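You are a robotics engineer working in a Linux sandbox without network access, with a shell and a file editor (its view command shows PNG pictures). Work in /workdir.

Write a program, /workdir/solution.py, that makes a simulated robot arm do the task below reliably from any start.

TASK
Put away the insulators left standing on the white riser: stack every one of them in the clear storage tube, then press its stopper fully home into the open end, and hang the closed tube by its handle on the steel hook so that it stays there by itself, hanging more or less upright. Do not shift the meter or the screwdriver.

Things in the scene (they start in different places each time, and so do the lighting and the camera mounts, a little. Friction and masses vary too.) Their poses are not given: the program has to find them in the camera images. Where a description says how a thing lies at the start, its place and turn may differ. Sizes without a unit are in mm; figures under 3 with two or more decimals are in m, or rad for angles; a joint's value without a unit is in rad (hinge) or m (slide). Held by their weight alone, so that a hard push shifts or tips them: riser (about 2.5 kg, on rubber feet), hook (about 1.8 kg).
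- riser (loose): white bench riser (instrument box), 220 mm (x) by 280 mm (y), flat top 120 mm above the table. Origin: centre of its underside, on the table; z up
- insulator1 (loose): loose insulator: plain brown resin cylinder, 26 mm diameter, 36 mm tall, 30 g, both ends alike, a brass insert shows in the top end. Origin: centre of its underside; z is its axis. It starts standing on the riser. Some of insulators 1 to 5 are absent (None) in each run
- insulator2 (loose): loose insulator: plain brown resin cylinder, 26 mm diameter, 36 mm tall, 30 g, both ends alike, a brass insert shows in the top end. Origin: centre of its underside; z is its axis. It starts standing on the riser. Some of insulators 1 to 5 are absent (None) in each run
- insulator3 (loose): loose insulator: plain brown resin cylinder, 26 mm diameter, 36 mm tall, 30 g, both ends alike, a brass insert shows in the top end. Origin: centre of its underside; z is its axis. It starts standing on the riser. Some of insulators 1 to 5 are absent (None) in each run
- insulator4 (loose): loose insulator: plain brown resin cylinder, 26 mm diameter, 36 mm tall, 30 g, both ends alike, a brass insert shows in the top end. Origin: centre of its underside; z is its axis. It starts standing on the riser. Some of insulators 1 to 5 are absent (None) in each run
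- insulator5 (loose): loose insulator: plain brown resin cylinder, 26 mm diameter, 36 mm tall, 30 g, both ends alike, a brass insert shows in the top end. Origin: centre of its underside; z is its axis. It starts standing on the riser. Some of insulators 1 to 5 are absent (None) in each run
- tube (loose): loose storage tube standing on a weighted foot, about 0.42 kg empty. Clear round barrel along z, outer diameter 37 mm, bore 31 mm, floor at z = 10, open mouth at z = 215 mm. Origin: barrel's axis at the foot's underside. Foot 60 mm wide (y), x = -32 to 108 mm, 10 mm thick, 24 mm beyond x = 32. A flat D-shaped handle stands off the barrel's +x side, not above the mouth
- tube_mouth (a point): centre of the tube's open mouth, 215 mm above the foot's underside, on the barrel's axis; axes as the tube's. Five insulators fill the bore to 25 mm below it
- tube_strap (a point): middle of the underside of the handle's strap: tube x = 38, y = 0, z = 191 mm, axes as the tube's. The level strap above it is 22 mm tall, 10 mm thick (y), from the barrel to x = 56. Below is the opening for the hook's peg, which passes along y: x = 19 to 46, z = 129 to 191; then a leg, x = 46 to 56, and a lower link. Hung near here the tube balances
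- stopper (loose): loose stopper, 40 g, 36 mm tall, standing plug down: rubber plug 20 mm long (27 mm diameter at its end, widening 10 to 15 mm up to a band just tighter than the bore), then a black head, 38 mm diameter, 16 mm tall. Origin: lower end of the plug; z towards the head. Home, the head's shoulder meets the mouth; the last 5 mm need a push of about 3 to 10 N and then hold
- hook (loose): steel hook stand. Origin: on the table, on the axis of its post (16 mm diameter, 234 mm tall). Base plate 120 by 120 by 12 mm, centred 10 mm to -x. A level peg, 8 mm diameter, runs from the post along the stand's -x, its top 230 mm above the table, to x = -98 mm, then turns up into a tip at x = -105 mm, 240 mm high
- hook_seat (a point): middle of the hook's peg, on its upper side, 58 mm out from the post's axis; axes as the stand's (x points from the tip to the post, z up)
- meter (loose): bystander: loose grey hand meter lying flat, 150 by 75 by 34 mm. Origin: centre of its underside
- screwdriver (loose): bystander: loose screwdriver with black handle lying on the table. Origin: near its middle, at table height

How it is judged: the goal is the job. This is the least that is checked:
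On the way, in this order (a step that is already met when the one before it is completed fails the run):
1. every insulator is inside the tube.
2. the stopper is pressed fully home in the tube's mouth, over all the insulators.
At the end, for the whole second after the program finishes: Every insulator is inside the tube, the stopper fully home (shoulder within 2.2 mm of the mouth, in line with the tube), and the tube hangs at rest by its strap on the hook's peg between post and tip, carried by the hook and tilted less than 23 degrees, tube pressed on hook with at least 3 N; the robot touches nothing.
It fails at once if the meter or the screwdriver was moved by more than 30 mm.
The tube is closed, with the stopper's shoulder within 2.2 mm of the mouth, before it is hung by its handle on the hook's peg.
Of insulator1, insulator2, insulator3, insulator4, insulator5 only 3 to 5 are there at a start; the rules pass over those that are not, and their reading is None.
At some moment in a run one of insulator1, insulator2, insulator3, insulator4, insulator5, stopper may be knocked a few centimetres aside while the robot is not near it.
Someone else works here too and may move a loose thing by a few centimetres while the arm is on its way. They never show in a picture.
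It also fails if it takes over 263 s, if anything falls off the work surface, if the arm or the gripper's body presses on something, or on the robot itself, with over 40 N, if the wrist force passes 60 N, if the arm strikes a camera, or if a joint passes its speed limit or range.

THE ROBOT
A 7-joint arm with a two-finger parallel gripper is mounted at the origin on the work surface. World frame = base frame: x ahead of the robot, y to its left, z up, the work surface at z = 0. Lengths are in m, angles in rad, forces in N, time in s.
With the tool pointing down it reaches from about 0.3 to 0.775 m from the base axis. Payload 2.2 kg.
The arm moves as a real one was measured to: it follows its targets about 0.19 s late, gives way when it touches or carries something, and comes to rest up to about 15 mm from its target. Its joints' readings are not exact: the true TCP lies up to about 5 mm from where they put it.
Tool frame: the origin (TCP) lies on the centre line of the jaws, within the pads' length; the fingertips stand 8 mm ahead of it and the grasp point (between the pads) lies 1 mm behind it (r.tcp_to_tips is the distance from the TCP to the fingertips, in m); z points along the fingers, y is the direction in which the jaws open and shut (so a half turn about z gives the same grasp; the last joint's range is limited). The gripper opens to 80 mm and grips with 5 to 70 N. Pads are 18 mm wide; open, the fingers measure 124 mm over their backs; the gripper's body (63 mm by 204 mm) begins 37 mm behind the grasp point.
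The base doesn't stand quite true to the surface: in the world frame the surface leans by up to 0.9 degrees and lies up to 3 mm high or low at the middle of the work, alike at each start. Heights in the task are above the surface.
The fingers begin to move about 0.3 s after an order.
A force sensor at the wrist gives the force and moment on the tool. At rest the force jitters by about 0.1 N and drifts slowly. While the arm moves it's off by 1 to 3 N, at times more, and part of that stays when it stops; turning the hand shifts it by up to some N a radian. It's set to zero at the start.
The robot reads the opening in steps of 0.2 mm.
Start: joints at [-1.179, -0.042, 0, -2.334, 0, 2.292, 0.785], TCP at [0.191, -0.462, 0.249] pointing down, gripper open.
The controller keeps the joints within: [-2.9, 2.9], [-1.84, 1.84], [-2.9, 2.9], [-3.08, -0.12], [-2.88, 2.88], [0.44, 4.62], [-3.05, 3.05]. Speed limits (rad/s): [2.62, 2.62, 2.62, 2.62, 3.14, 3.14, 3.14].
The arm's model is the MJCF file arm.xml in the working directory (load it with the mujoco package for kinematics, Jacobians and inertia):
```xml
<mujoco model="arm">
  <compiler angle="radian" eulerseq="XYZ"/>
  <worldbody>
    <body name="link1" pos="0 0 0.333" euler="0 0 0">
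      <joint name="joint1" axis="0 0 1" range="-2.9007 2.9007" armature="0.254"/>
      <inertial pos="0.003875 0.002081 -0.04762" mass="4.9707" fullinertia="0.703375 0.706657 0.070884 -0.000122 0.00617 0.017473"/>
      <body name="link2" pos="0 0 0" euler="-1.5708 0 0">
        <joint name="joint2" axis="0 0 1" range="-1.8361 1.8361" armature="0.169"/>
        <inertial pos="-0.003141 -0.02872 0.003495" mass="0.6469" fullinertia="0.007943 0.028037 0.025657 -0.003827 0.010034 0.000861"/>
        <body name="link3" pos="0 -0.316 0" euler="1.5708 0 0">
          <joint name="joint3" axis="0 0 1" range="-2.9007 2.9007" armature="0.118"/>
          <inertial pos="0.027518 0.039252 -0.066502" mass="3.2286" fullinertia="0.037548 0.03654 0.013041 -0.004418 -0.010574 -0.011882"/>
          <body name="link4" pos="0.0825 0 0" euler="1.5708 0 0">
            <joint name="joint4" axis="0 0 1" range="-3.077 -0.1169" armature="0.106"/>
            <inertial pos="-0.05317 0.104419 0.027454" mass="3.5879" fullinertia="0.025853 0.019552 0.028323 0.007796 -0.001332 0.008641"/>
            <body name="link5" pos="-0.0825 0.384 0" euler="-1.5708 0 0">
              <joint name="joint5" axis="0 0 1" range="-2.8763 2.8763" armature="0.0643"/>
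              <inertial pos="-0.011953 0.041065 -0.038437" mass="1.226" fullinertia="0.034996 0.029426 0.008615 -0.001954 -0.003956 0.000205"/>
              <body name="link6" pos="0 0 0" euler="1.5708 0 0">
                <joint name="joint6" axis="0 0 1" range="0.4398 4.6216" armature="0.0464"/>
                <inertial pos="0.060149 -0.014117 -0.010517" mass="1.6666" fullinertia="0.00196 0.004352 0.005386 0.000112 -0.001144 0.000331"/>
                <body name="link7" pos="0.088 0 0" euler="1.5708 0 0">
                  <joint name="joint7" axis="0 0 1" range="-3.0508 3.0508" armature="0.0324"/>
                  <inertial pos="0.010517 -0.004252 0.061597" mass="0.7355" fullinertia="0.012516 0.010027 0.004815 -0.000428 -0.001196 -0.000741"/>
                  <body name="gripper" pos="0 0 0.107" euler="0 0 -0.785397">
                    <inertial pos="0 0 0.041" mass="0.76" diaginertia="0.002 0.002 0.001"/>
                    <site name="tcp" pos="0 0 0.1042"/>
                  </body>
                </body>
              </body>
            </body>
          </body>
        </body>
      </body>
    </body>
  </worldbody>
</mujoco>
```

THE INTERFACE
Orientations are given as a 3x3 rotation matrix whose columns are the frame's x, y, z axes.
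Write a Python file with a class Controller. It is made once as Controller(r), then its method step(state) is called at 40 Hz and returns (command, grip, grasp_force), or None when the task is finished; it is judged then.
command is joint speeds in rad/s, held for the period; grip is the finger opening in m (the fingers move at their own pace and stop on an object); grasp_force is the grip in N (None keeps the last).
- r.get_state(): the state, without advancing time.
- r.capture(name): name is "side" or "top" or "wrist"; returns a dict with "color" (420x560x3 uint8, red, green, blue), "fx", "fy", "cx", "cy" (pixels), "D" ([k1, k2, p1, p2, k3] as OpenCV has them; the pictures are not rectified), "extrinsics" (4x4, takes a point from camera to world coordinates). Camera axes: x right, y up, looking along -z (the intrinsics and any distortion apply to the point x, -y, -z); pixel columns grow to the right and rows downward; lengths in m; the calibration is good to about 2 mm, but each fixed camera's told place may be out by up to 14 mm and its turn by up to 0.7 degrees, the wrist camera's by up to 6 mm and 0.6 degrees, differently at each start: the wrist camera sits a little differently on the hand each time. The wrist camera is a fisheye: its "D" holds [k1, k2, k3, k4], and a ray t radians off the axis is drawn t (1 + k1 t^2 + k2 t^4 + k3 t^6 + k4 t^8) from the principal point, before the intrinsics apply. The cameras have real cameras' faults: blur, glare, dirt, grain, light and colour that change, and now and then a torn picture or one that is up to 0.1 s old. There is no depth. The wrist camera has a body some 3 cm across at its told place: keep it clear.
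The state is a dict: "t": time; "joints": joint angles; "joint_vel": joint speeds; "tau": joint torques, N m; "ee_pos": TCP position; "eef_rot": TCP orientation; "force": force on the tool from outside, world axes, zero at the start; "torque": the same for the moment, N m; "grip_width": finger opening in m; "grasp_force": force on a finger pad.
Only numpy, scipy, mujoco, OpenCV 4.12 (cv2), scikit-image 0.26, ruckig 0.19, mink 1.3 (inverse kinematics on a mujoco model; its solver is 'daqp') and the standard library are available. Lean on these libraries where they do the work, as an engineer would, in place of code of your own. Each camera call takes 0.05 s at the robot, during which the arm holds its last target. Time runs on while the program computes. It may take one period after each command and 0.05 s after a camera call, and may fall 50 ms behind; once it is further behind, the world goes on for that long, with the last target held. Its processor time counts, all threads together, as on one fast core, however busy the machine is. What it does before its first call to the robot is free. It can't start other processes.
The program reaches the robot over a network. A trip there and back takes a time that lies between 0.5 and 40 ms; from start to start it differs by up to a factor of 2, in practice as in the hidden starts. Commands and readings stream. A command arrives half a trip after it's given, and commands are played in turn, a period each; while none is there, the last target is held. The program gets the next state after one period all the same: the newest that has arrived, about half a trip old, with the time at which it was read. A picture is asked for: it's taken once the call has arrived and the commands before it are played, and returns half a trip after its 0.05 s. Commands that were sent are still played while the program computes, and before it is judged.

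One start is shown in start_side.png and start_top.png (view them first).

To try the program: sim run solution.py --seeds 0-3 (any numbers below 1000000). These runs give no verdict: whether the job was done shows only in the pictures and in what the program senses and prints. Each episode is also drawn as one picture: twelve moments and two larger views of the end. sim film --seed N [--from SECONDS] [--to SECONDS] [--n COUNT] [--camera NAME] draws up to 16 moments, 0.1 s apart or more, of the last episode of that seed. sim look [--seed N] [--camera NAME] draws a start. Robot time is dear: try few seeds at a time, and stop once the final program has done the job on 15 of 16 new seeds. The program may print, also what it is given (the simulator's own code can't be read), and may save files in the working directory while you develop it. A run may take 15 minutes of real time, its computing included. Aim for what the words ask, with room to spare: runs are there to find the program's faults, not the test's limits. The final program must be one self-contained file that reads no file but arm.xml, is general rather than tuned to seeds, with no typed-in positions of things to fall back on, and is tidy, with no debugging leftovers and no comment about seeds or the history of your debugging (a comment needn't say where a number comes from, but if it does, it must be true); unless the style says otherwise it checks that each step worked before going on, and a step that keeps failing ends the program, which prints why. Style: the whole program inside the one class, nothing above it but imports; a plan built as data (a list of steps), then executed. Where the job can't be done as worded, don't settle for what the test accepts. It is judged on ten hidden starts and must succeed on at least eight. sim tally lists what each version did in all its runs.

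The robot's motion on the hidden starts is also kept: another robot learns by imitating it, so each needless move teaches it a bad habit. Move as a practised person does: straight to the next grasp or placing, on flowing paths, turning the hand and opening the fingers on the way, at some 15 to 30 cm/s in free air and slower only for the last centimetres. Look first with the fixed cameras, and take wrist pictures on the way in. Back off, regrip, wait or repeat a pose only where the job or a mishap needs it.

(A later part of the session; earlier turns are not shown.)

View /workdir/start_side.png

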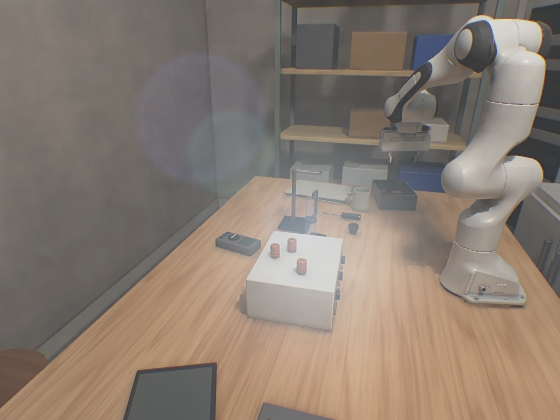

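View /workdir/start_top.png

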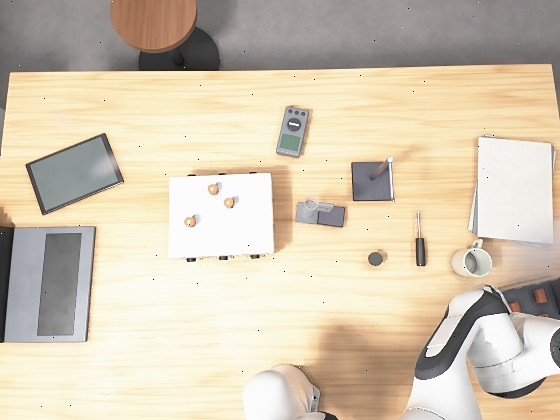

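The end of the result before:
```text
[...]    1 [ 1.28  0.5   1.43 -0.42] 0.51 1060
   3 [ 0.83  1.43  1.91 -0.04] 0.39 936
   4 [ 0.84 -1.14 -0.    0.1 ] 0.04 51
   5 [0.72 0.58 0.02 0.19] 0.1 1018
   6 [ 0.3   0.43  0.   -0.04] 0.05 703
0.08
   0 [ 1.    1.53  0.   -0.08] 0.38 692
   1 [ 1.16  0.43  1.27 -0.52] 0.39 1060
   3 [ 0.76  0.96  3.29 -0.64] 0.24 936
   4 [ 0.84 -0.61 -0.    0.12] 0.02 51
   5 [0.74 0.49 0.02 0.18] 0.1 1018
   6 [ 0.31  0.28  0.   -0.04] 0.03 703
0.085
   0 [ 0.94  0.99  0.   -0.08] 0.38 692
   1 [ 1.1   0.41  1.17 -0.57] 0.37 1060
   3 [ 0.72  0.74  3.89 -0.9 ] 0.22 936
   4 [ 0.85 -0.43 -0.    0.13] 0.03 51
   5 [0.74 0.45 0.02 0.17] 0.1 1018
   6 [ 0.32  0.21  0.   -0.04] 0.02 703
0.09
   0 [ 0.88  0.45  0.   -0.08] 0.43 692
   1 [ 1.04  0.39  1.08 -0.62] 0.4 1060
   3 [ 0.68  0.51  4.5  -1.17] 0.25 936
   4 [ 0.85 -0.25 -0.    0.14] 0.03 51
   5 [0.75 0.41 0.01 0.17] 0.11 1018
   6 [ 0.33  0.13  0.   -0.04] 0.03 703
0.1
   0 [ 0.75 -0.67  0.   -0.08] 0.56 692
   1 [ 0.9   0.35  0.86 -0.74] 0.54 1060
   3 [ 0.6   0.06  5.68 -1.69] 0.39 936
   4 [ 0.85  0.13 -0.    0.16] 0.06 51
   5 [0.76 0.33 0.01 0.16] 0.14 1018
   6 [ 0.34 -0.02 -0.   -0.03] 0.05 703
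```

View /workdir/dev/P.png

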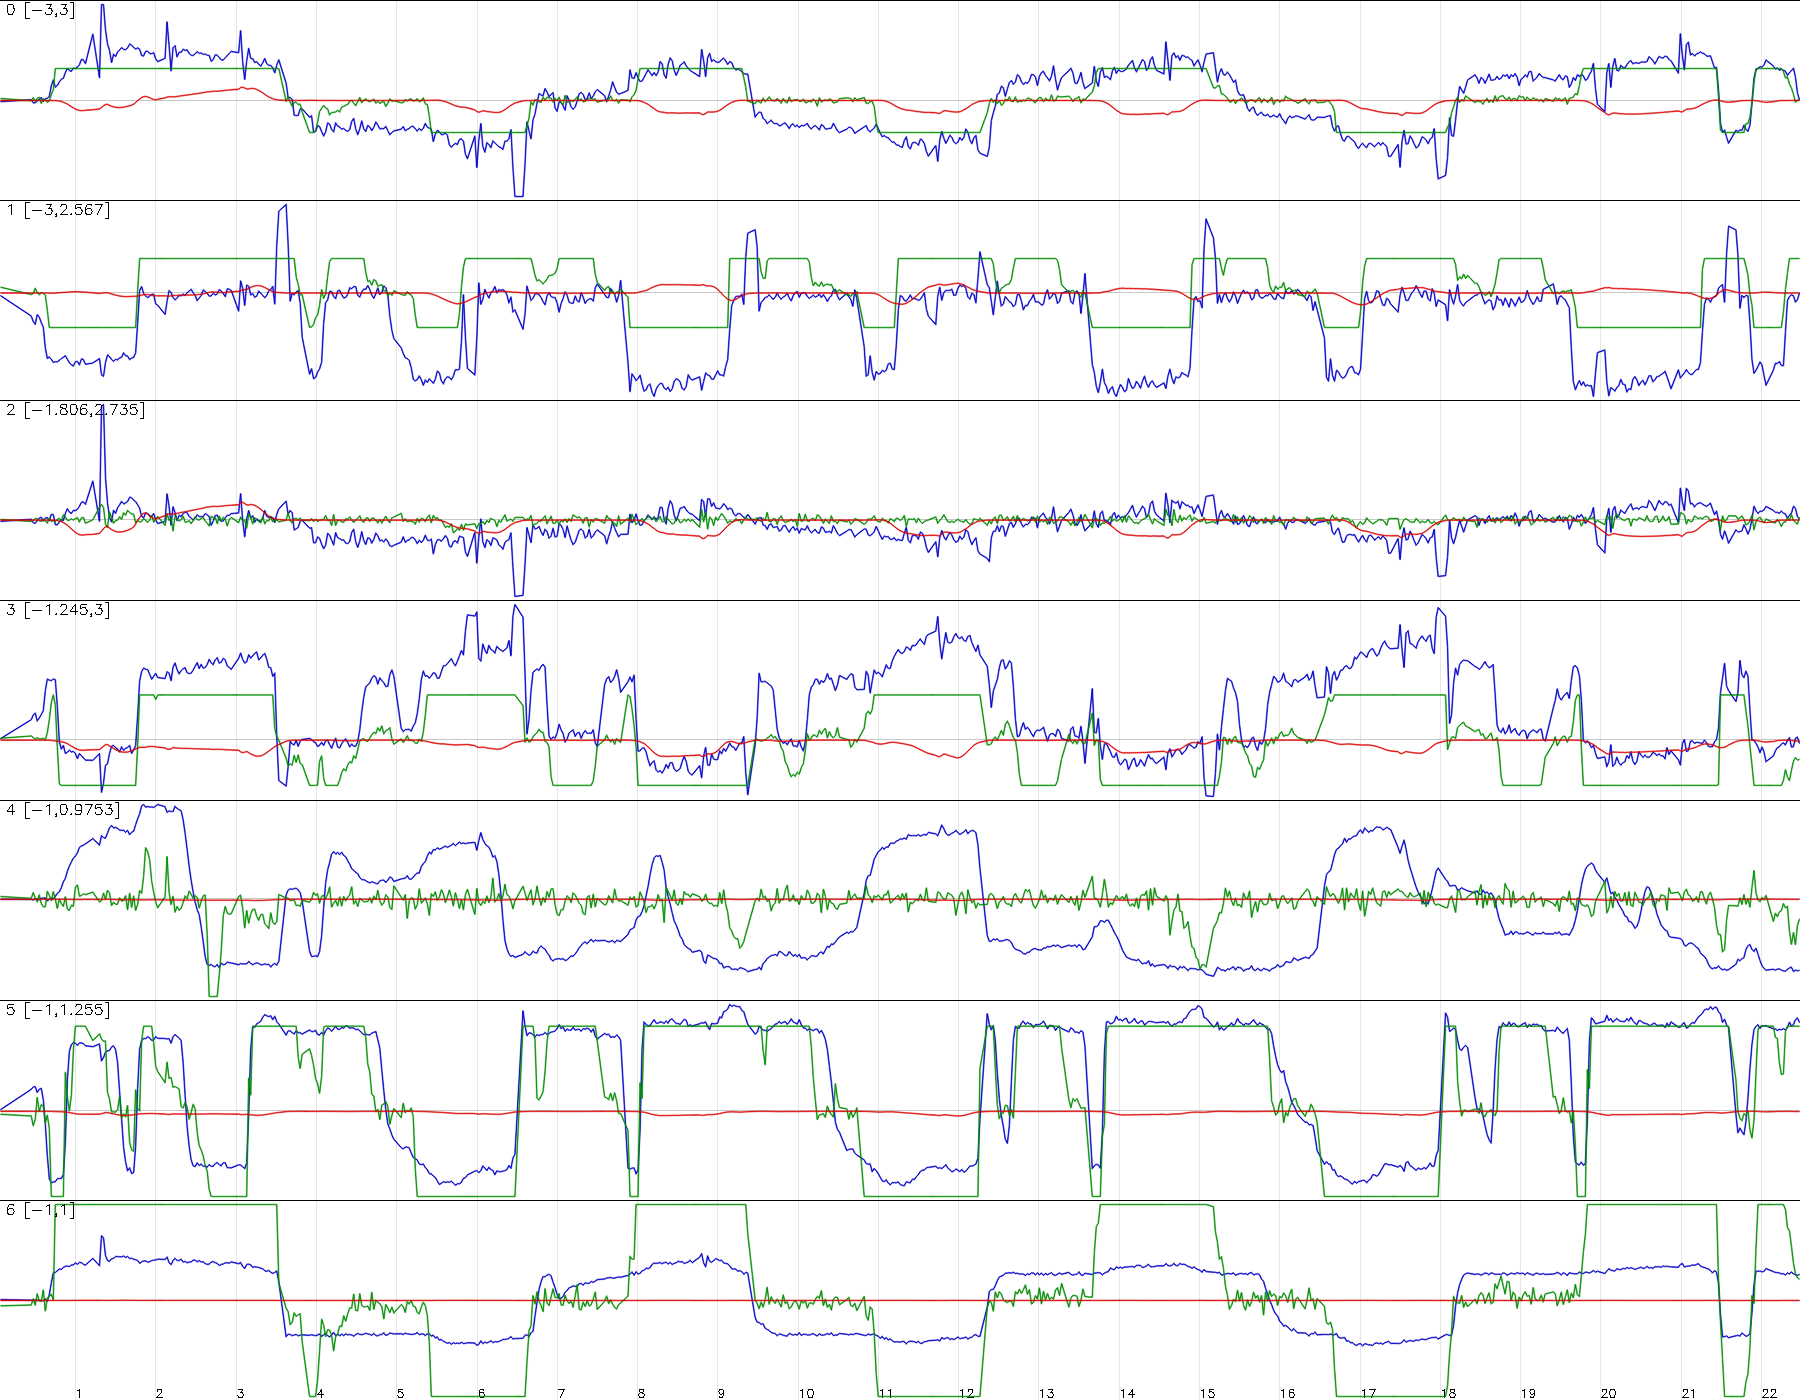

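```bash
cd /workdir/dev; sed -i 's/\[.65,1.12,.76,.85,.6,.84,.35\]/[.87,1.15,.76,.75,.83,.76,.32]/; s/-1.4\*s.bias\])/-1.9*s.bias])+d.qfrc_bias-np.array([0,0,0,0,.1,.17,-.04])/; s/\[4.5,6,5,5,3,2,1\]/[4.5,6.3,5,5.4,3,2.4,1.2]/' armsim.py
python - <<'E'
s=open('servo.py').read()
s=s.replace("[.65,1.12,.76,.85,.6,.84,.35]","[.87,1.15,.76,.75,.83,.76,.32]").replace("[4.5,6,5,5,3,2,1.]","[4.5,6.3,5,5.4,3,2.4,1.2]").replace("s.load=1.4","s.load=1.9")
s=s.replace("s.trim+=s.ki*s.DT*(K@e)","s.trim+=s.ki*s.DT*(K@e)/(1+(np.linalg.norm(J[:3]@qd)/s.vs)**2)")
s=s.replace("ex[3:]-=np.clip(ex[3:],-.004,.004)","ex[3:]-=np.clip(ex[3:],-s.db,s.db)")
s=s.replace("b=dict(lam=4,v0=.01,ff=.85,rate=.4,ki=1.5,kp=0.)","b=dict(lam=4,v0=.006,ff=.9,rate=.55,ki=1.5,kp=0.3,vs=.08,db=.004)")
a=s.index("[('lam',2)");b=s.index("]]",a)
s=s[:a]+"[('vs',10),('vs',.04),('ki',.8),('ki',2.5),('ff',1.),('ff',.8),('kp',.6),('v0',.003),('lam',8),('db',.008),('db',.002)"+s[b:]
s=s.replace("((1,.085),(.8,.095),(1.25,.075))","((1,.085),(.85,.095),(1.15,.075),(1.15,.095),(.85,.075))").replace("range(6)","range(10)")
open('servo.py','w').write(s)
E
OMP_NUM_THREADS=1 python servo.py
```

```text
{'lam': 4, 'v0': 0.006, 'ff': 0.9, 'rate': 0.55, 'ki': 1.5, 'kp': 0.3, 'vs': 0.08, 'db': 0.004} [(0.46, 0.67, 6.7), (0.53, 0.74, 6.0), (0.63, 1.03, 7.3), (0.66, 1.39, 6.3), (0.56, 0.75, 6.9)]
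{'lam': 4, 'v0': 0.006, 'ff': 0.9, 'rate': 0.55, 'ki': 1.5, 'kp': 0.3, 'vs': 10, 'db': 0.004} [(0.46, 0.67, 6.4), (0.47, 0.97, 6.0), (0.64, 1.1, 6.7), (1.56, 2.25, 5.6), (0.82, 1.13, 7.1)]
{'lam': 4, 'v0': 0.006, 'ff': 0.9, 'rate': 0.55, 'ki': 1.5, 'kp': 0.3, 'vs': 0.04, 'db': 0.004} [(0.47, 0.66, 6.8), (0.55, 0.75, 5.9), (0.65, 1.01, 7.5), (0.66, 1.22, 6.5), (0.5, 0.7, 6.9)]
{'lam': 4, 'v0': 0.006, 'ff': 0.9, 'rate': 0.55, 'ki': 0.8, 'kp': 0.3, 'vs': 0.08, 'db': 0.004} [(0.45, 0.63, 6.7), (0.48, 0.66, 6.0), (0.63, 0.96, 7.4), (0.64, 1.2, 6.4), (0.49, 0.65, 6.9)]
{'lam': 4, 'v0': 0.006, 'ff': 0.9, 'rate': 0.55, 'ki': 2.5, 'kp': 0.3, 'vs': 0.08, 'db': 0.004} [(0.49, 0.72, 6.7), (0.63, 0.85, 6.0), (0.63, 1.2, 7.3), (0.83, 1.52, 6.1), (0.63, 0.84, 7.0)]
{'lam': 4, 'v0': 0.006, 'ff': 1.0, 'rate': 0.55, 'ki': 1.5, 'kp': 0.3, 'vs': 0.08, 'db': 0.004} [(0.44, 0.61, 6.6), (0.93, 1.32, 6.1), (0.54, 0.77, 7.2), (0.64, 0.95, 6.2), (0.85, 1.08, 6.8)]
{'lam': 4, 'v0': 0.006, 'ff': 0.8, 'rate': 0.55, 'ki': 1.5, 'kp': 0.3, 'vs': 0.08, 'db': 0.004} [(0.56, 1.11, 6.8), (0.4, 0.64, 6.1), (0.7, 1.36, 7.5), (0.75, 1.71, 6.4), (0.42, 0.57, 7.1)]
{'lam': 4, 'v0': 0.006, 'ff': 0.9, 'rate': 0.55, 'ki': 1.5, 'kp': 0.6, 'vs': 0.08, 'db': 0.004} [(0.42, 0.57, 6.8), (0.62, 0.87, 6.4), (0.64, 0.91, 7.3), (0.72, 1.33, 6.6), (0.67, 0.86, 6.7)]
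{'lam': 4, 'v0': 0.003, 'ff': 0.9, 'rate': 0.55, 'ki': 1.5, 'kp': 0.3, 'vs': 0.08, 'db': 0.004} [(0.43, 0.62, 6.7), (0.5, 0.66, 6.1), (0.61, 1.02, 7.4), (0.65, 1.36, 6.3), (0.53, 0.66, 6.9)]
{'lam': 8, 'v0': 0.006, 'ff': 0.9, 'rate': 0.55, 'ki': 1.5, 'kp': 0.3, 'vs': 0.08, 'db': 0.004} [(0.53, 0.68, 6.7), (0.63, 0.83, 6.1), (0.72, 1.2, 7.3), (0.8, 1.46, 6.3), (0.57, 0.72, 6.9)]
{'lam': 4, 'v0': 0.006, 'ff': 0.9, 'rate': 0.55, 'ki': 1.5, 'kp': 0.3, 'vs': 0.08, 'db': 0.008} [(0.46, 0.69, 6.7), (0.53, 0.75, 6.0), (0.63, 1.03, 7.4), (0.67, 1.43, 6.4), (0.55, 0.74, 6.9)]
{'lam': 4, 'v0': 0.006, 'ff': 0.9, 'rate': 0.55, 'ki': 1.5, 'kp': 0.3, 'vs': 0.08, 'db': 0.002} [(0.46, 0.67, 6.7), (0.53, 0.72, 6.0), (0.64, 1.02, 7.3), (0.67, 1.39, 6.3), (0.56, 0.77, 6.9)]
```

```bash
cd /workdir; cat > dev/edit.py <<'E'
s=open('/workdir/solution.py').read()
def rep(a,b):
    global s
    assert s.count(a)==1,(a,s.count(a)); s=s.replace(a,b)
def meth(name,new):
    """replace a whole method (up to the next def/decorator/section at class level)"""
    global s
    import re
    a=s.index(f'    def {name}(')
    m=re.search(r'\n\n    (def |@|# ---)',s[a:]); b=a+m.start()+1 if m else len(s)
    s=s[:a]+new.lstrip('\n').rstrip()+'\n'+s[b:]
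def save(): open('/workdir/solution.py','w').write(s)
E
python - <<'E'
import sys; sys.path.insert(0,'dev')
from edit import *
rep("[4.5, 6, 5, 5, 3, 2, 1]","[4.5, 6.3, 5, 5.4, 3, 2.4, 1.2]")
rep("[0.65, 1.12, 0.76, 0.85, 0.6, 0.84, 0.35]","[0.87, 1.15, 0.76, 0.75, 0.83, 0.76, 0.32]")
rep("SAG = 1.4 ","SAG = 1.9 ")
rep("(speed + 4.0 * error) / 0.006","(speed + 4.0 * error) / 0.004")
rep("""        self.trim = np.clip(self.trim + 1.2 * self.DT * stiffness @ error, -4.0, 4.0)
""","""        slow = 1 / (1 + (np.linalg.norm(J[:3] @ speed) / 0.05) ** 2)
        self.trim = np.clip(self.trim + 1.2 * slow * self.DT * stiffness @ error, -4.0, 4.0)
""")
rep("barrel = rod((0, 0, 10), (0, 0, 215), 18.5, solid=False, shown=False)","barrel = rod((0, 0, 10), (0, 0, 212), 17.5, shown=False)")
meth('execute','''
    def execute(self):
        """Runs the plan. A step that fails is tried again, after any steps it has put before it."""
        failures = Counter()
        while self.plan:
            step = self.plan.pop(0)
            action, *args = step
            label, rest = " ".join([action.__name__, *args]), len(self.plan)
            try:
                problem = yield from action(*args)
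            except RuntimeError as beyond_repair:
                problem, failures[label] = str(beyond_repair), self.TRIES
            if problem is None:
                continue
            failures[label] += 1
            if failures[label] >= self.TRIES:
                print(f"Giving up at '{label}': {problem}.")
                self.brake()
                yield from self.until(self.end_time())
                return
            print(f"{self.now:.1f} s, '{label}': {problem}; trying again.")
            self.plan.insert(len(self.plan) - rest, step)
        print(f"Done after {self.now:.1f} s: {self.stacked} insulators in the closed tube, which hangs on the hook.")
''')
rep("from collections import deque","from collections import Counter, deque")
rep("""        self.held = None
        self.clutter""","""        self.expected = self.stacked = 0    # insulators seen at the start, and put in so far
        self.held = None                    # kind of the thing between the fingers
        self.held_turn = np.eye(3)          # its axes in the tool frame
        self.hung = None                    # pose in which the tube was let go
        self.mount = None                   # the wrist camera's told pose in the tool frame
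        self.clutter""")
rep("""if not self.strokes and not hasattr(self, "mount"):""","if self.mount is None:")
meth('held_pose','''
    def held_pose(self, R, p):
        return R @ self.held_turn, p + R @ self.x[self.HELD]
''')
meth('survey','''
    def survey(self):
        """Finds everything with the top camera, and the wrist camera's place from the pads."""
        self.things.clear()
        top = self.photo("top")
        for name in self.FACES:
            if not self.find(top, name) and name != "meter":
                return f"cannot find the {name}"
        self.find_insulators(top)
        self.find_clutter(top)
        self.expected = len(self.insulators())
        if not self.expected:
            return "no insulator is seen on the riser"
        if not self.see_pads((yield from self.snap()), search=True):
            return "the wrist camera does not show the fingers"
        self.plan += self.make_plan()
''')
meth('pick','''
    def pick(self, name):
        """Takes an insulator or the stopper from above."""
        if name not in self.things:
            return None
        kind = self.things[name].kind
        grasp = self.GRASPS[kind]
        rise = self.PIECE_HEIGHT - grasp.height + self.r.tcp_to_tips + self.GATE
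        yaw = yield from self.pick_yaw(name, grasp)
        self.grip = grasp.opening

        def target(height=0.0):
            return self.hand_over(name, [0, 0, grasp.height + height], yaw)

        problem = yield from self.approach(name, lambda: target(rise), 0.004, onward=rise)
        if problem:
            return problem
        down = self.stroke_to(target(), 0.07)
        if (yield from self.guard(down + self.DELAY - self.FINGER_DELAY, 5.0)):
            yield from self.back_off(rise + 0.02)
            return "the fingers met something on the way down"
        if not (yield from self.close_fingers(grasp)):
            yield from self.back_off(rise + 0.02)
            return "the fingers did not close on it"

        picture = yield from self.snap()
        R, p = self.hand()
        x, _, z = (self.pose(name)[1] - p) @ R
        self.reset(self.HELD, [x, 0, z], [0.0012, 0.0002, 0.001])
        self.held, self.held_turn = kind, np.diag([1.0, -1, -1])
        del self.things[name]
        self.see_pads(picture)
        self.see_held(picture)
''')
meth('drop_in','''
    def drop_in(self, name):
        """Lowers the held insulator into the mouth as far as the fingers allow and lets go."""
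        if self.held is None:
            return None
        yaw = self.drop_yaw(self.goal()[5])
        problem = yield from self.approach("tube", lambda: self.piece_over_mouth(self.GATE, yaw), 0.002)
        if not self.still_held():
            print(f"{self.now:.1f} s: {name} has slipped from the fingers.")
            return None
        depth = self.x[self.HELD][2] - self.r.tcp_to_tips - 0.004
        problem = problem or (yield from self.enter_mouth(depth, yaw))
        if problem:
            return problem
        yield from self.open_fingers(self.GRASPS["insulator"].opening)
        self.stacked += 1
        self.loosen("tube", 0.001)
        yield from self.look(["tube", "hook", "riser", "stopper", *self.insulators()])
''')
meth('check_riser','''
    def check_riser(self):
        """Makes sure that no insulator is still out; any that is goes into the plan."""
        top = self.photo("top")
        yield from self.see(top, ["riser", "stopper"], "riser")
        self.find_insulators(top)
        if self.insulators():
            self.plan[:0] = self.filling_steps()
            return "an insulator is still on the riser"
        if self.stacked < self.expected:
            yield from self.stand_back()
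            return "an insulator is neither in the tube nor standing on the riser"
''')
meth('press_stopper','''
    def press_stopper(self):
        """Enters the plug and pushes it home, the jaws already turned to suit the handle."""
        yaw = self.square_yaw(self.yaw_of("tube"), "tube")
        problem = yield from self.approach("tube", lambda: self.piece_over_mouth(self.GATE, yaw), 0.0015)
        if not self.still_held():
            yield from self.stand_back()
            if not self.find(self.photo("top"), "stopper"):
                raise RuntimeError("the stopper was dropped and is not seen standing")
            self.plan.insert(0, (self.pick, "stopper"))
            return "the stopper has slipped from the fingers"
        unloaded = self.force()
        problem = problem or (yield from self.enter_mouth(self.PLUG, yaw))
        if problem:
            return problem

        yield from self.until(self.end_time() - 0.1)
        self.touching = True
        for push in (20.0, 30.0, 38.0):
            self.lift_goal = -push
            deadline, firm = self.now + 1.5, 0
            while firm < 5 and self.now < deadline:
                resting = abs(self.twist()[2]) < 0.002
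                firm = firm + 1 if resting and (self.force() - unloaded)[2] > 0.75 * push else 0
                yield
            proud = self.gap() + self.PLUG
            if firm >= 5 and proud < 0.002:
                break
        self.lift_goal = 0.0
        if firm < 5 or proud > 0.003:
            raise RuntimeError(f"the stopper stays {proud * 1000:.1f} mm proud under {push:.0f} N")
        yield from self.open_fingers(self.GRASPS["tube"].opening)
        self.touching = False
        self.things["tube"].kind = "closed tube"
''')
rep('(self.press_stopper, "stopper")','(self.press_stopper,)')
meth('take_tube','''
    def take_tube(self):
        """Slides the open fingers from the stopper to the strap and grips it."""
        grasp = self.GRASPS["tube"]
        yaw = self.square_yaw(self.yaw_of("tube"), "tube", facing=False)
        target = self.hand_over("tube", [self.STRAP[0], 0, grasp.height], yaw)
        across = self.stroke_to(np.r_[target[:2], self.goal()[2], target[3:]], 0.12)
        down = self.stroke_to(target, 0.08, across - 0.3)
        bumped = yield from self.guard(down + self.DELAY - self.FINGER_DELAY - 0.1, 7.0)
        if bumped or not (yield from self.close_fingers(grasp)):
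            yield from self.back_off(0.05)
            self.loosen("tube", 0.005)
            yield from self.look(["tube"], "tube")
            return "the fingers did not close on the strap"
        (R, p), (R_tube, p_tube) = self.hand(), self.pose("tube")
        side = np.sign(R[:, 0] @ R_tube[:, 0])
        x, _, z = (p_tube - p) @ R
        self.reset(self.HELD, [x, 0, z], [0.001] * 3)
        self.held, self.held_turn = "closed tube", np.diag([side, -side, -1.0])
        del self.things["tube"]
''')
meth('hang_tube','''
    def hang_tube(self):
        """Threads the handle over the tip, sets the strap down on the peg and lets go."""
        self.lift_goal = self.TUBE_WEIGHT
        yaw = self.square_yaw(self.yaw_of("hook") + np.pi / 2, "hook", facing=False)
        entry, clear = self.TIP_X - 0.045, 0.028

        def target(along, height, contact=self.OPENING_X):
            """Hand pose with the strap's underside, at tube x = contact, over the peg's line."""
            point = self.held_turn @ [contact, 0, self.STRAP[2]] + self.x[self.HELD]
            square = yaw + (self.yaw_of("hook") - yaw) % np.pi - np.pi / 2
            return self.hand_over("hook", [along, 0, self.SEAT[2] + height], square, point)

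        def withdraw(reason):
            yield from self.until(self.stroke_to(target(entry - 0.01, clear), 0.1))
            self.loosen("hook", 0.005)
            return reason

        problem = yield from self.approach("hook", lambda: target(entry, clear), 0.005, lane=self.pose("hook")[0][:, 0])
        if not self.still_held("tube"):
            raise RuntimeError("the tube has slipped from the fingers")
        if problem:
            return problem
        along = self.stroke_to(target(self.SEAT[0], clear), 0.12)
        if (yield from self.guard(along - 0.3, 3.5)):
            return (yield from withdraw("the handle met the hook"))

        carrying = self.force(8)
        down = self.stroke_to(target(self.SEAT[0], 0.0, self.STRAP[0]), 0.05)
        yield from self.until(down - 0.1)
        self.touching = True
        borne = 0
        while borne < 4 and self.now < down + 2.0:
            self.lift_goal = -1.0 if self.now < down + 0.5 else -4.0
            borne = borne + 1 if (self.force() - carrying)[2] > 0.6 * self.TUBE_WEIGHT else 0
            yield
        if borne < 4 or abs(self.state["ee_pos"][2] - self.goal()[2]) > 0.007:
            self.touching, self.lift_goal = False, self.TUBE_WEIGHT
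            yield from self.until(self.stroke([0, 0, clear, 0, 0, 0], 0.08))
            return (yield from withdraw("the peg does not take the tube's weight"))

        self.hung = self.held_pose(*self.hand())
        self.lift_goal = 0.0
        yield from self.open_fingers(0.034)
        self.touching = False
        self.stroke([0, 0, 0.06, 0, 0, 0], 0.15)
''')
meth('approach','''
    def approach(self, name, target, tolerance, onward=0.0, lane=None):
        """Swings to target(), correcting it from wrist pictures of the named thing on the way.

        Returns as the hand is arriving, so that the next stroke flows on from this one.
        onward is how far the hand will then go straight down, which must stay clear too.
        """
        end = yield from self.swing_to(target(), lane)
        planned = {n: self.pose(n)[1] for n in self.things}
        early = [t for t in np.arange(end - 0.7, self.now + 0.45, -0.75)]
        last_looks = 0
        while last_looks < 4:
            moment = early.pop() if early else end - 0.22
            if (yield from self.guard(moment, 12.0)):
                yield from self.back_off(0.03)
                return "the hand met something on the way"
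            near = end - self.now < 0.3
            last_looks += near
            others = [n for n in self.things if n not in (name, "meter")
                      and (np.linalg.norm((planned[n] - planned[name])[:2]) < 0.11 if near else n in self.FACES)]
            names = sorted([name, *others], key=lambda n: (n != "riser" or name in self.FACES, n != name))
            seen = yield from self.look(names, name, until=0.0 if near else end - 0.35)
            change = np.linalg.norm((target() - self.goal())[:2])
            shifted = any(np.linalg.norm(self.pose(n)[1] - p) > 0.006 for n, p in planned.items())
            if shifted and not self.still_clear(name, target(), onward):
                self.brake()
                return "the way is no longer clear"
            end = max(end, self.stroke_to(target(), 0.12))
            if near and name in seen and change < tolerance:
                return None
            if near:
                end = max(end, self.now + 0.3)
        if name in seen:
            return f"the {name} does not hold still"
        yield from self.look_again(name)
        return f"the {name} is not where it was"
''')
meth('look_again','''
    def look_again(self, name):
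        """Rises for a wider view and searches afresh for a thing."""
        yield from self.back_off(0.07)
        picture = yield from self.snap()
        if self.things[name].kind == "insulator":
            yield from self.see(picture, ["riser"], "riser")
            del self.things[name]
            self.find_insulators(picture)
        else:
            self.things[name].confirmed = False
            yield from self.see(picture, [name], name, reach=0.12)

    def stand_back(self):
        """Draws the hand in towards the base, out of the top camera's way."""
        target = self.goal()
        target[:3] = np.r_[0.33 * target[:2] / np.linalg.norm(target[:2]), 0.33]
        yield from self.until((yield from self.swing_to(target)) + self.DELAY)
''')
meth('tube_problem','''
    def enter_mouth(self, depth, yaw):
        """Starts the held piece down to the given depth and returns once it is past the rim."""
        down = self.stroke_to(self.piece_over_mouth(-depth, yaw), 0.055)
        bumped = yield from self.guard(down + 0.3, 2.5, lambda: self.gap() < -0.007)
        if not bumped and self.gap() < -0.007:
            return None
        self.brake()
        self.feel_rim()
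        self.loosen("tube", 0.003)
        self.P[self.HELD, self.HELD] += np.square([0.0015, 0.0002, 0.001])
        yield from self.back_off(self.GATE + 0.01)
        self.see_held((yield from self.snap()))
        return "the piece met the rim"
''')
meth('missed_mouth','''
    def feel_rim(self):
        """Corrects the filter's heights from the held piece standing on the rim."""
        gap = self.gap()
        if abs(gap) < 0.006:
            row = np.zeros(len(self.x))
            row[[self.things["tube"].index[3], self.PLANE[0], self.HELD[2]]] = 1.0
            row[self.JOINTS] = -self.kinematics(self.state["joints"])[2][2]
            gain = self.P @ row / (row @ self.P @ row + 0.0007 ** 2)
            self.x += gain * gap
            self.P -= np.outer(gain, row @ self.P)
''')
meth('lost_piece','''
    def still_held(self, grasp=None):
        if abs(self.state["grip_width"] - self.GRASPS[grasp or self.held].width) > 0.005:
            self.held = None
        return self.held is not None
''')
meth('close_fingers','''
    def close_fingers(self, grasp):
        """Closes the jaws. If they do not stop at the grasp's width, opens again and returns False."""
        self.grip, self.grip_force = 0.0, grasp.force
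        start = self.now
        while self.now < start + 2.0:
            yield
            widths = [s["grip_width"] for s in list(self.history)[-3:]]
            if np.ptp(widths) < 0.0005 and widths[-1] < grasp.opening - 0.004:
                break
        if abs(self.state["grip_width"] - grasp.width) < 0.003:
            return True
        self.grip = grasp.opening
        yield from self.until(self.now + self.FINGER_DELAY + 0.4)
        return False

    def open_fingers(self, opening):
        """Opens the jaws and returns as soon as they are clear of what they held."""
        self.grip = opening
        clear, deadline = self.state["grip_width"] + 0.005, self.now + 2.0
        while self.state["grip_width"] < clear:
            if self.now > deadline:
                raise RuntimeError("the fingers do not open")
            yield
        self.held = None
''')
meth('guard','''
    def guard(self, t, limit, done=lambda: False):
        """Waits until time t or done(). Stops and returns True if the hand is pushed off its path."""
        free = self.force()
        while self.now < t and not done():
            push = self.force(2) - free
            due = self.origin + self.travel(self.strokes, np.array([self.now - self.DELAY]))[0]
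            if np.linalg.norm(push) > limit and (self.state["ee_pos"] - due[:3]) @ push > 0.0022 * np.linalg.norm(push):
                self.brake()
                return True
            yield
        return False
''')
rep('''    @staticmethod
    def distances(path, boxes, points):
        """For each pose of the path, the least distance between the hand's boxes and the points."""''','''    @staticmethod
    def distances(path, boxes, points, sideways=1.0):
        """For each pose of the path, the least distance between the hand's boxes and the points.

        Level distances are scaled by sideways: places are less sure than heights.
        """''')
rep('''        squares = [sum(np.maximum(np.abs(local[k] - box[k]) - box[3 + k], 0) ** 2 for k in range(3)).min(1)
                   for box in boxes.astype(np.float32)]''','''        squares = [sum((scale * np.maximum(np.abs(local[k] - box[k]) - box[3 + k], 0)) ** 2
                       for k, scale in enumerate((sideways, sideways, 1.0))).min(1)
                   for box in boxes.astype(np.float32)]''')
meth('shortfall','''
    def shortfall(self, path, boxes, points):
        """By how much a path passes too close to something. Near its ends it may be closer."""
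        room = self.distances(path, boxes, points, 0.55)
        wanted = 0.022
        for end in (0, -1):
            away = np.linalg.norm(path[:, :3] - path[end, :3], axis=1)
            wanted = np.minimum(wanted, 0.7 * room[end] + 0.2 * np.maximum(0, away - 0.03))
        return np.max((wanted - room) * (1 + 2 * (room < 0.004)))
''')
meth('swing_to','''
    def swing_to(self, target, lane=None):
        """Starts the quickest clear arc to the target and returns the time at which it ends."""
        start = self.goal()
        delta = target - start
        if np.linalg.norm(delta[:2]) < 0.012 and abs(delta[5]) < 0.1:
            return self.stroke_to(target, 0.15)
        boxes = self.hand_boxes(self.grip or self.state["grip_width"])
        points = self.obstacles()
        points = points[self.near_line(points, start, target)]
        best = np.inf
        for _, end, strokes in sorted(self.arcs(delta, lane), key=lambda arc: arc[0]):
            path = start + self.travel(strokes, np.linspace(0, end, int(end / 0.07) + 2))
            lack = self.shortfall(path, boxes, points)
            if lack < best - 0.0005:
                best, chosen = lack, strokes
            if lack <= 0.0005:
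                break
            yield from self.breathe()
        for stroke in chosen:
            stroke.start += self.now
        self.strokes += chosen
        return self.end_time()

    def arcs(self, delta, lane):
        """Ways to overlap strokes up, across and down, as (cost, duration, strokes).

        With a lane, the direction in which the hand will go on, the way across may curve into it.
        """
        level = delta * [1, 1, 0, 1, 1, 1]
        heights = (0.015 if lane is None else 0.0, 0.035, 0.065, 0.1, 0.15, 0.21, 0.27)
        for over, wait, late, bend in itertools.product(heights, (0.2, 0.4, 0.65, 1.0), (0.25, 0.5, 0.75, 1.0),
                                                        (0.0,) if lane is None else (0.0, 0.25, 0.5, 0.8)):
            rise = max(delta[2], 0) + over
            if rise == delta[2] and late > 0.25:
                continue
            up = self.make_stroke([0, 0, rise, 0, 0, 0], 0.75 * self.SPEED, 0.0)
            across = [self.make_stroke(level, self.SPEED, wait * up.span)]
            if bend:
                along = np.r_[lane[:2] * (level[:2] @ lane[:2]), np.zeros(4)]
                parts = [level - along, along][::1 if along[:2] @ lane[:2] > 0 else -1]
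                across = [self.make_stroke(part, 0.85 * self.SPEED, wait * up.span) for part in parts]
                across[1].start += max(bend * across[0].span, across[0].span - (1 - bend) * across[1].span)
            arrival = across[-1].start + across[-1].span
            down = self.make_stroke([0, 0, delta[2] - rise, 0, 0, 0], 0.75 * self.SPEED, 0.0)
            down.start = max(arrival - (1 - late) * down.span, 0.75 * up.span)
            end = max(arrival, down.start + down.span)
            yield end + 3.0 * over, end, [up, *across, down]
''')
rep("axis=1) < 0.14\n","axis=1) < 0.2\n")
meth('reroute','''
    def still_clear(self, name, target, onward):
        """Whether the rest of the path stays clear when it is bent towards a new target."""
        strokes = self.strokes + [self.make_stroke(target - self.goal(), 0.12, self.now)]
        end = max(s.start + s.span for s in strokes)
        path = self.origin + self.travel(strokes, np.arange(self.now, end + 0.07, 0.07))
        boxes = self.hand_boxes(self.grip or self.state["grip_width"])
        descent = target - np.outer([0.5, 1.0], [0, 0, onward, 0, 0, 0])
        return min(self.clearance(path, boxes, self.obstacles()),
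                   self.clearance(descent, boxes, self.obstacles(name))) > 0.005
''')
meth('look','''
    def look(self, names, wanted=None, until=0.0):
        picture = yield from self.snap()
        return (yield from self.see(picture, names, wanted, until))
''')
meth('see','''
    def see(self, picture, names, wanted=None, until=0.0, reach=0.064):
        """Updates the named things from a picture and returns those that were seen.

        A thing that is in plain view but does not fit where it should be is searched for nearby.
        If a time is given, all but the wanted thing are passed over once it has come.
        """
        seen = []
        for name in names:
            if name not in self.things or (name != wanted and 0 < until < self.now):
                continue
            yield from self.breathe()
            thing, solids = self.things[name], self.solids(picture, name)
            match = self.fit(picture, thing.kind, *self.pose(name), solids)
            plain = match is not None and match.share > 0.6 and match.length > 50
            if not plain and name != wanted:
                continue
            doubt = 0.05 if name == wanted or not thing.confirmed else -0.06
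            if not self.convincing(match, thing.kind, doubt):
                found = yield from self.search(picture, name, solids, reach)
                if found and (match is None or found.quality > match.quality + 0.08):
                    match = found
            if not self.convincing(match, thing.kind) or match.share < 0.25:
                continue
            if not thing.confirmed and picture.camera == "wrist":
                match = yield from self.confirm(picture, name, match, solids)
            if not self.absorb(picture, name, match, 40.0):
                if name != wanted and not self.convincing(match, thing.kind, 0.08):
                    continue
                self.displace(picture, name, match)
            seen.append(name)
        return seen
''')
meth('confirm','''
    def confirm(self, picture, name, match, solids):
        """Settles which way round a thing stands."""
        matches = [match]
        for R, p in self.lookalikes(name, match.R, match.p)[1:] if name in self.FACES else []:
            matches.append(self.fit(picture, name, R, p, solids))
            yield from self.breathe()
        best, *others = sorted(filter(None, matches), key=self.evidence, reverse=True)
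        if all(self.evidence(best) > self.evidence(m) + 40 for m in others):
            self.things[name].confirmed = True
            return best
        return match
''')
rep("        thing.moved = True\n","")
rep("                self.things[other].moved = True\n","")
rep("moved=False, confirmed=False","confirmed=False")
meth('find_furniture','''
    def from_above(self, picture, height):
        """Places on a grid over the arm's reach, and the logarithm of the colour seen at each."""
        x, y = np.meshgrid(np.arange(0.15, 0.9, self.CELL), np.arange(-0.7, 0.7, self.CELL))
        colour = self.sample(picture.image, self.project(picture, np.dstack([x, y, 0 * x + height])))
        return np.c_[x.ravel(), y.ravel()], np.log(colour + 15)

    def vacant(self, places):
        """Which places are within reach and not taken by a known thing."""
        free = (np.abs(np.linalg.norm(places, axis=1) - 0.55) < 0.27) & (places[:, 0] > 0.25)
        for name in self.FACES.keys() & self.things.keys():
            (R, p), face = self.pose(name), self.FACES[name]
            free &= np.any(np.abs((places - p[:2]) @ R[:2, :2] - [face.middle, 0]) > np.add(face.size, 0.02) / 2, axis=1)
        return free

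    def find(self, picture, name):
        """Looks for a thing anywhere within reach in a top picture, and adds it if it is there."""
        face = self.FACES[name]
        places, colour = self.from_above(picture, face.height)
        yaws = [0.0] if name == "stopper" else np.arange(0, np.pi / (1 + (face.ways == 4)), 0.17)
        stencils = [self.stencil(face.size, yaw, name == "stopper") for yaw in yaws]
        view = np.pad(colour @ np.float32(face.shade), len(stencils[0]) // 2, mode="edge")
        scores = np.array([cv2.matchTemplate(view, stencil, cv2.TM_CCORR).ravel() for stencil in stencils])
        score, solids, matches = np.where(self.vacant(places), scores.max(0), -np.inf), self.solids(picture), []
        for i in self.peaks(places, score, 4, 0.06):
            if score[i] < 0.3 * score.max() or any(self.convincing(m, name, 0.28) for m in matches):
                break
            R, p = self.stand(name, *places[i], yaws[scores[:, i].argmax()])
            for R, p in self.lookalikes(name, R, p - face.middle * R[:, 0]):
                matches.append(self.fit(picture, name, R, p, solids, far=True))
        best = max(filter(None, matches), key=lambda m: self.likelihood(picture, name, m), default=None)
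        if not self.convincing(best, name, 0.05 if name == "stopper" else -0.08):
            return False
        self.add_thing(name, name, *best.p[:2], np.arctan2(best.R[1, 0], best.R[0, 0]))
        return self.absorb(picture, name, best)

    def find_clutter(self, picture):
        """Notes whatever is not the colour of the table: it is best kept out from under the hand."""
        places, colour = self.from_above(picture, 0.02)
        warmth = cv2.blur(colour[..., 0] - colour[..., 2], (3, 3)).ravel()
        self.clutter = places[warmth < 0.4 * np.median(warmth[self.vacant(places)])]
''')
rep('''    @staticmethod
    def stencil(size, yaw, step, round_):''','''    def stencil(self, size, yaw, round_):''')
rep("/ 2 / step) + 5","/ 2 / self.CELL) + 4")
rep("half + 1) * step]","half + 1) * self.CELL]")
rep("    MIDDLE = 0.55 ","    CELL = 0.005                    # grid on which the top picture is searched\n    MIDDLE = 0.55 ")
rep('''        return self.evidence(match) + hint
''','''        if name == "meter":         # a green display
            face = self.grid(0.06, 0.025, 0.005) + [0, 0, 0.034]
            colour = np.log(self.sample(picture.image, self.project(picture, face[None] @ match.R.T + match.p)) + 10)
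            green = colour[0] @ [-0.5, 1, -0.5]
            hint = 60 * np.tanh(10 * (np.percentile(green, 85) - np.median(green)))
        return self.evidence(match) + hint
''')
rep('''else 0.45) + margin''','''else 0.42) + margin''')
save()
E
cd dev; export OMP_NUM_THREADS=1; python off.py
```

View /workdir/dev/T.png

```text
0 None 0.48 ris:0.70 hoo:0.78 met:0.59 tub:0.38 sto:0.90 ins:0.89 ins:0.82 ins:0.84 ins:0.84 ins:0.86 pad:0.82 [ 3.79 -2.76  0.93] -0.12
1 None 0.6 ris:0.73 hoo:0.61 met:0.71 tub:0.60 sto:0.90 ins:0.82 ins:0.88 ins:0.82 ins:0.85 ins:0.87 pad:0.82 [3.1  3.59 0.06] -0.08
2 None 0.52 ris:0.73 hoo:0.73 met:0.67 tub:0.45 sto:0.87 ins:0.90 ins:0.90 ins:0.81 ins:0.85 ins:0.91 pad:0.82 [ 4.71 -0.81 -0.99] -0.13
3 None 0.68 ris:0.87 hoo:0.67 met:0.58 tub:0.55 sto:0.88 ins:0.90 ins:0.90 ins:0.85 ins:0.89 ins:0.90 pad:0.75 [-0.05 -0.86  1.88] -0.11
4 None 0.6 ris:0.82 hoo:0.68 met:0.48 tub:0.56 sto:0.93 ins:0.87 ins:0.91 ins:0.91 ins:0.92 ins:0.84 pad:0.79 [-0.41 -0.55 -5.08] -0.06
5 None 0.5 ris:0.70 hoo:0.81 met:0.64 tub:0.58 sto:0.90 ins:0.84 ins:0.87 ins:0.83 ins:0.87 ins:0.76 pad:0.79 [-2.75 -1.84 -4.12] -0.0
6 None 0.62 ris:0.75 hoo:0.69 met:0.48 tub:0.57 sto:0.91 ins:0.78 ins:0.87 ins:0.86 pad:0.77 [ 0.54 -2.1   3.31] -0.15
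7 None 0.63 ris:0.84 hoo:0.60 met:0.58 tub:0.57 sto:0.90 ins:0.86 ins:0.81 ins:0.79 ins:0.75 pad:0.80 [1.06 1.05 0.09] 0.04
8 None 0.51 ris:0.76 hoo:0.81 met:0.60 tub:0.57 sto:0.88 ins:0.86 ins:0.88 ins:0.77 pad:0.79 [ 1.37 -2.75  0.17] -0.08
9 None 0.63 ris:0.77 hoo:0.66 met:0.62 tub:0.50 sto:0.88 ins:0.81 ins:0.73 ins:0.74 ins:0.70 pad:0.76 [2.29 1.86 0.23] -0.02
10 None 0.63 ris:0.91 hoo:0.62 tub:0.50 sto:0.88 ins:0.85 ins:0.88 ins:0.87 pad:0.84 [ 4.31  3.03 -3.41] -0.01
11 None 0.49 ris:0.88 hoo:0.80 met:0.55 tub:0.66 sto:0.91 ins:0.75 ins:0.88 ins:0.83 ins:0.91 ins:0.91 pad:0.82 [ 4.81 -1.59 -1.88] -0.02
12 None 0.6 ris:0.80 hoo:0.61 met:0.51 tub:0.40 sto:0.93 ins:0.79 ins:0.87 ins:0.84 ins:0.83 pad:0.80 [-1.38 -0.03  2.71] -0.09
13 None 0.61 ris:0.88 hoo:0.57 met:0.68 tub:0.47 sto:0.84 ins:0.81 ins:0.70 ins:0.78 pad:0.81 [ 1.67 -3.13  0.93] -0.07
```

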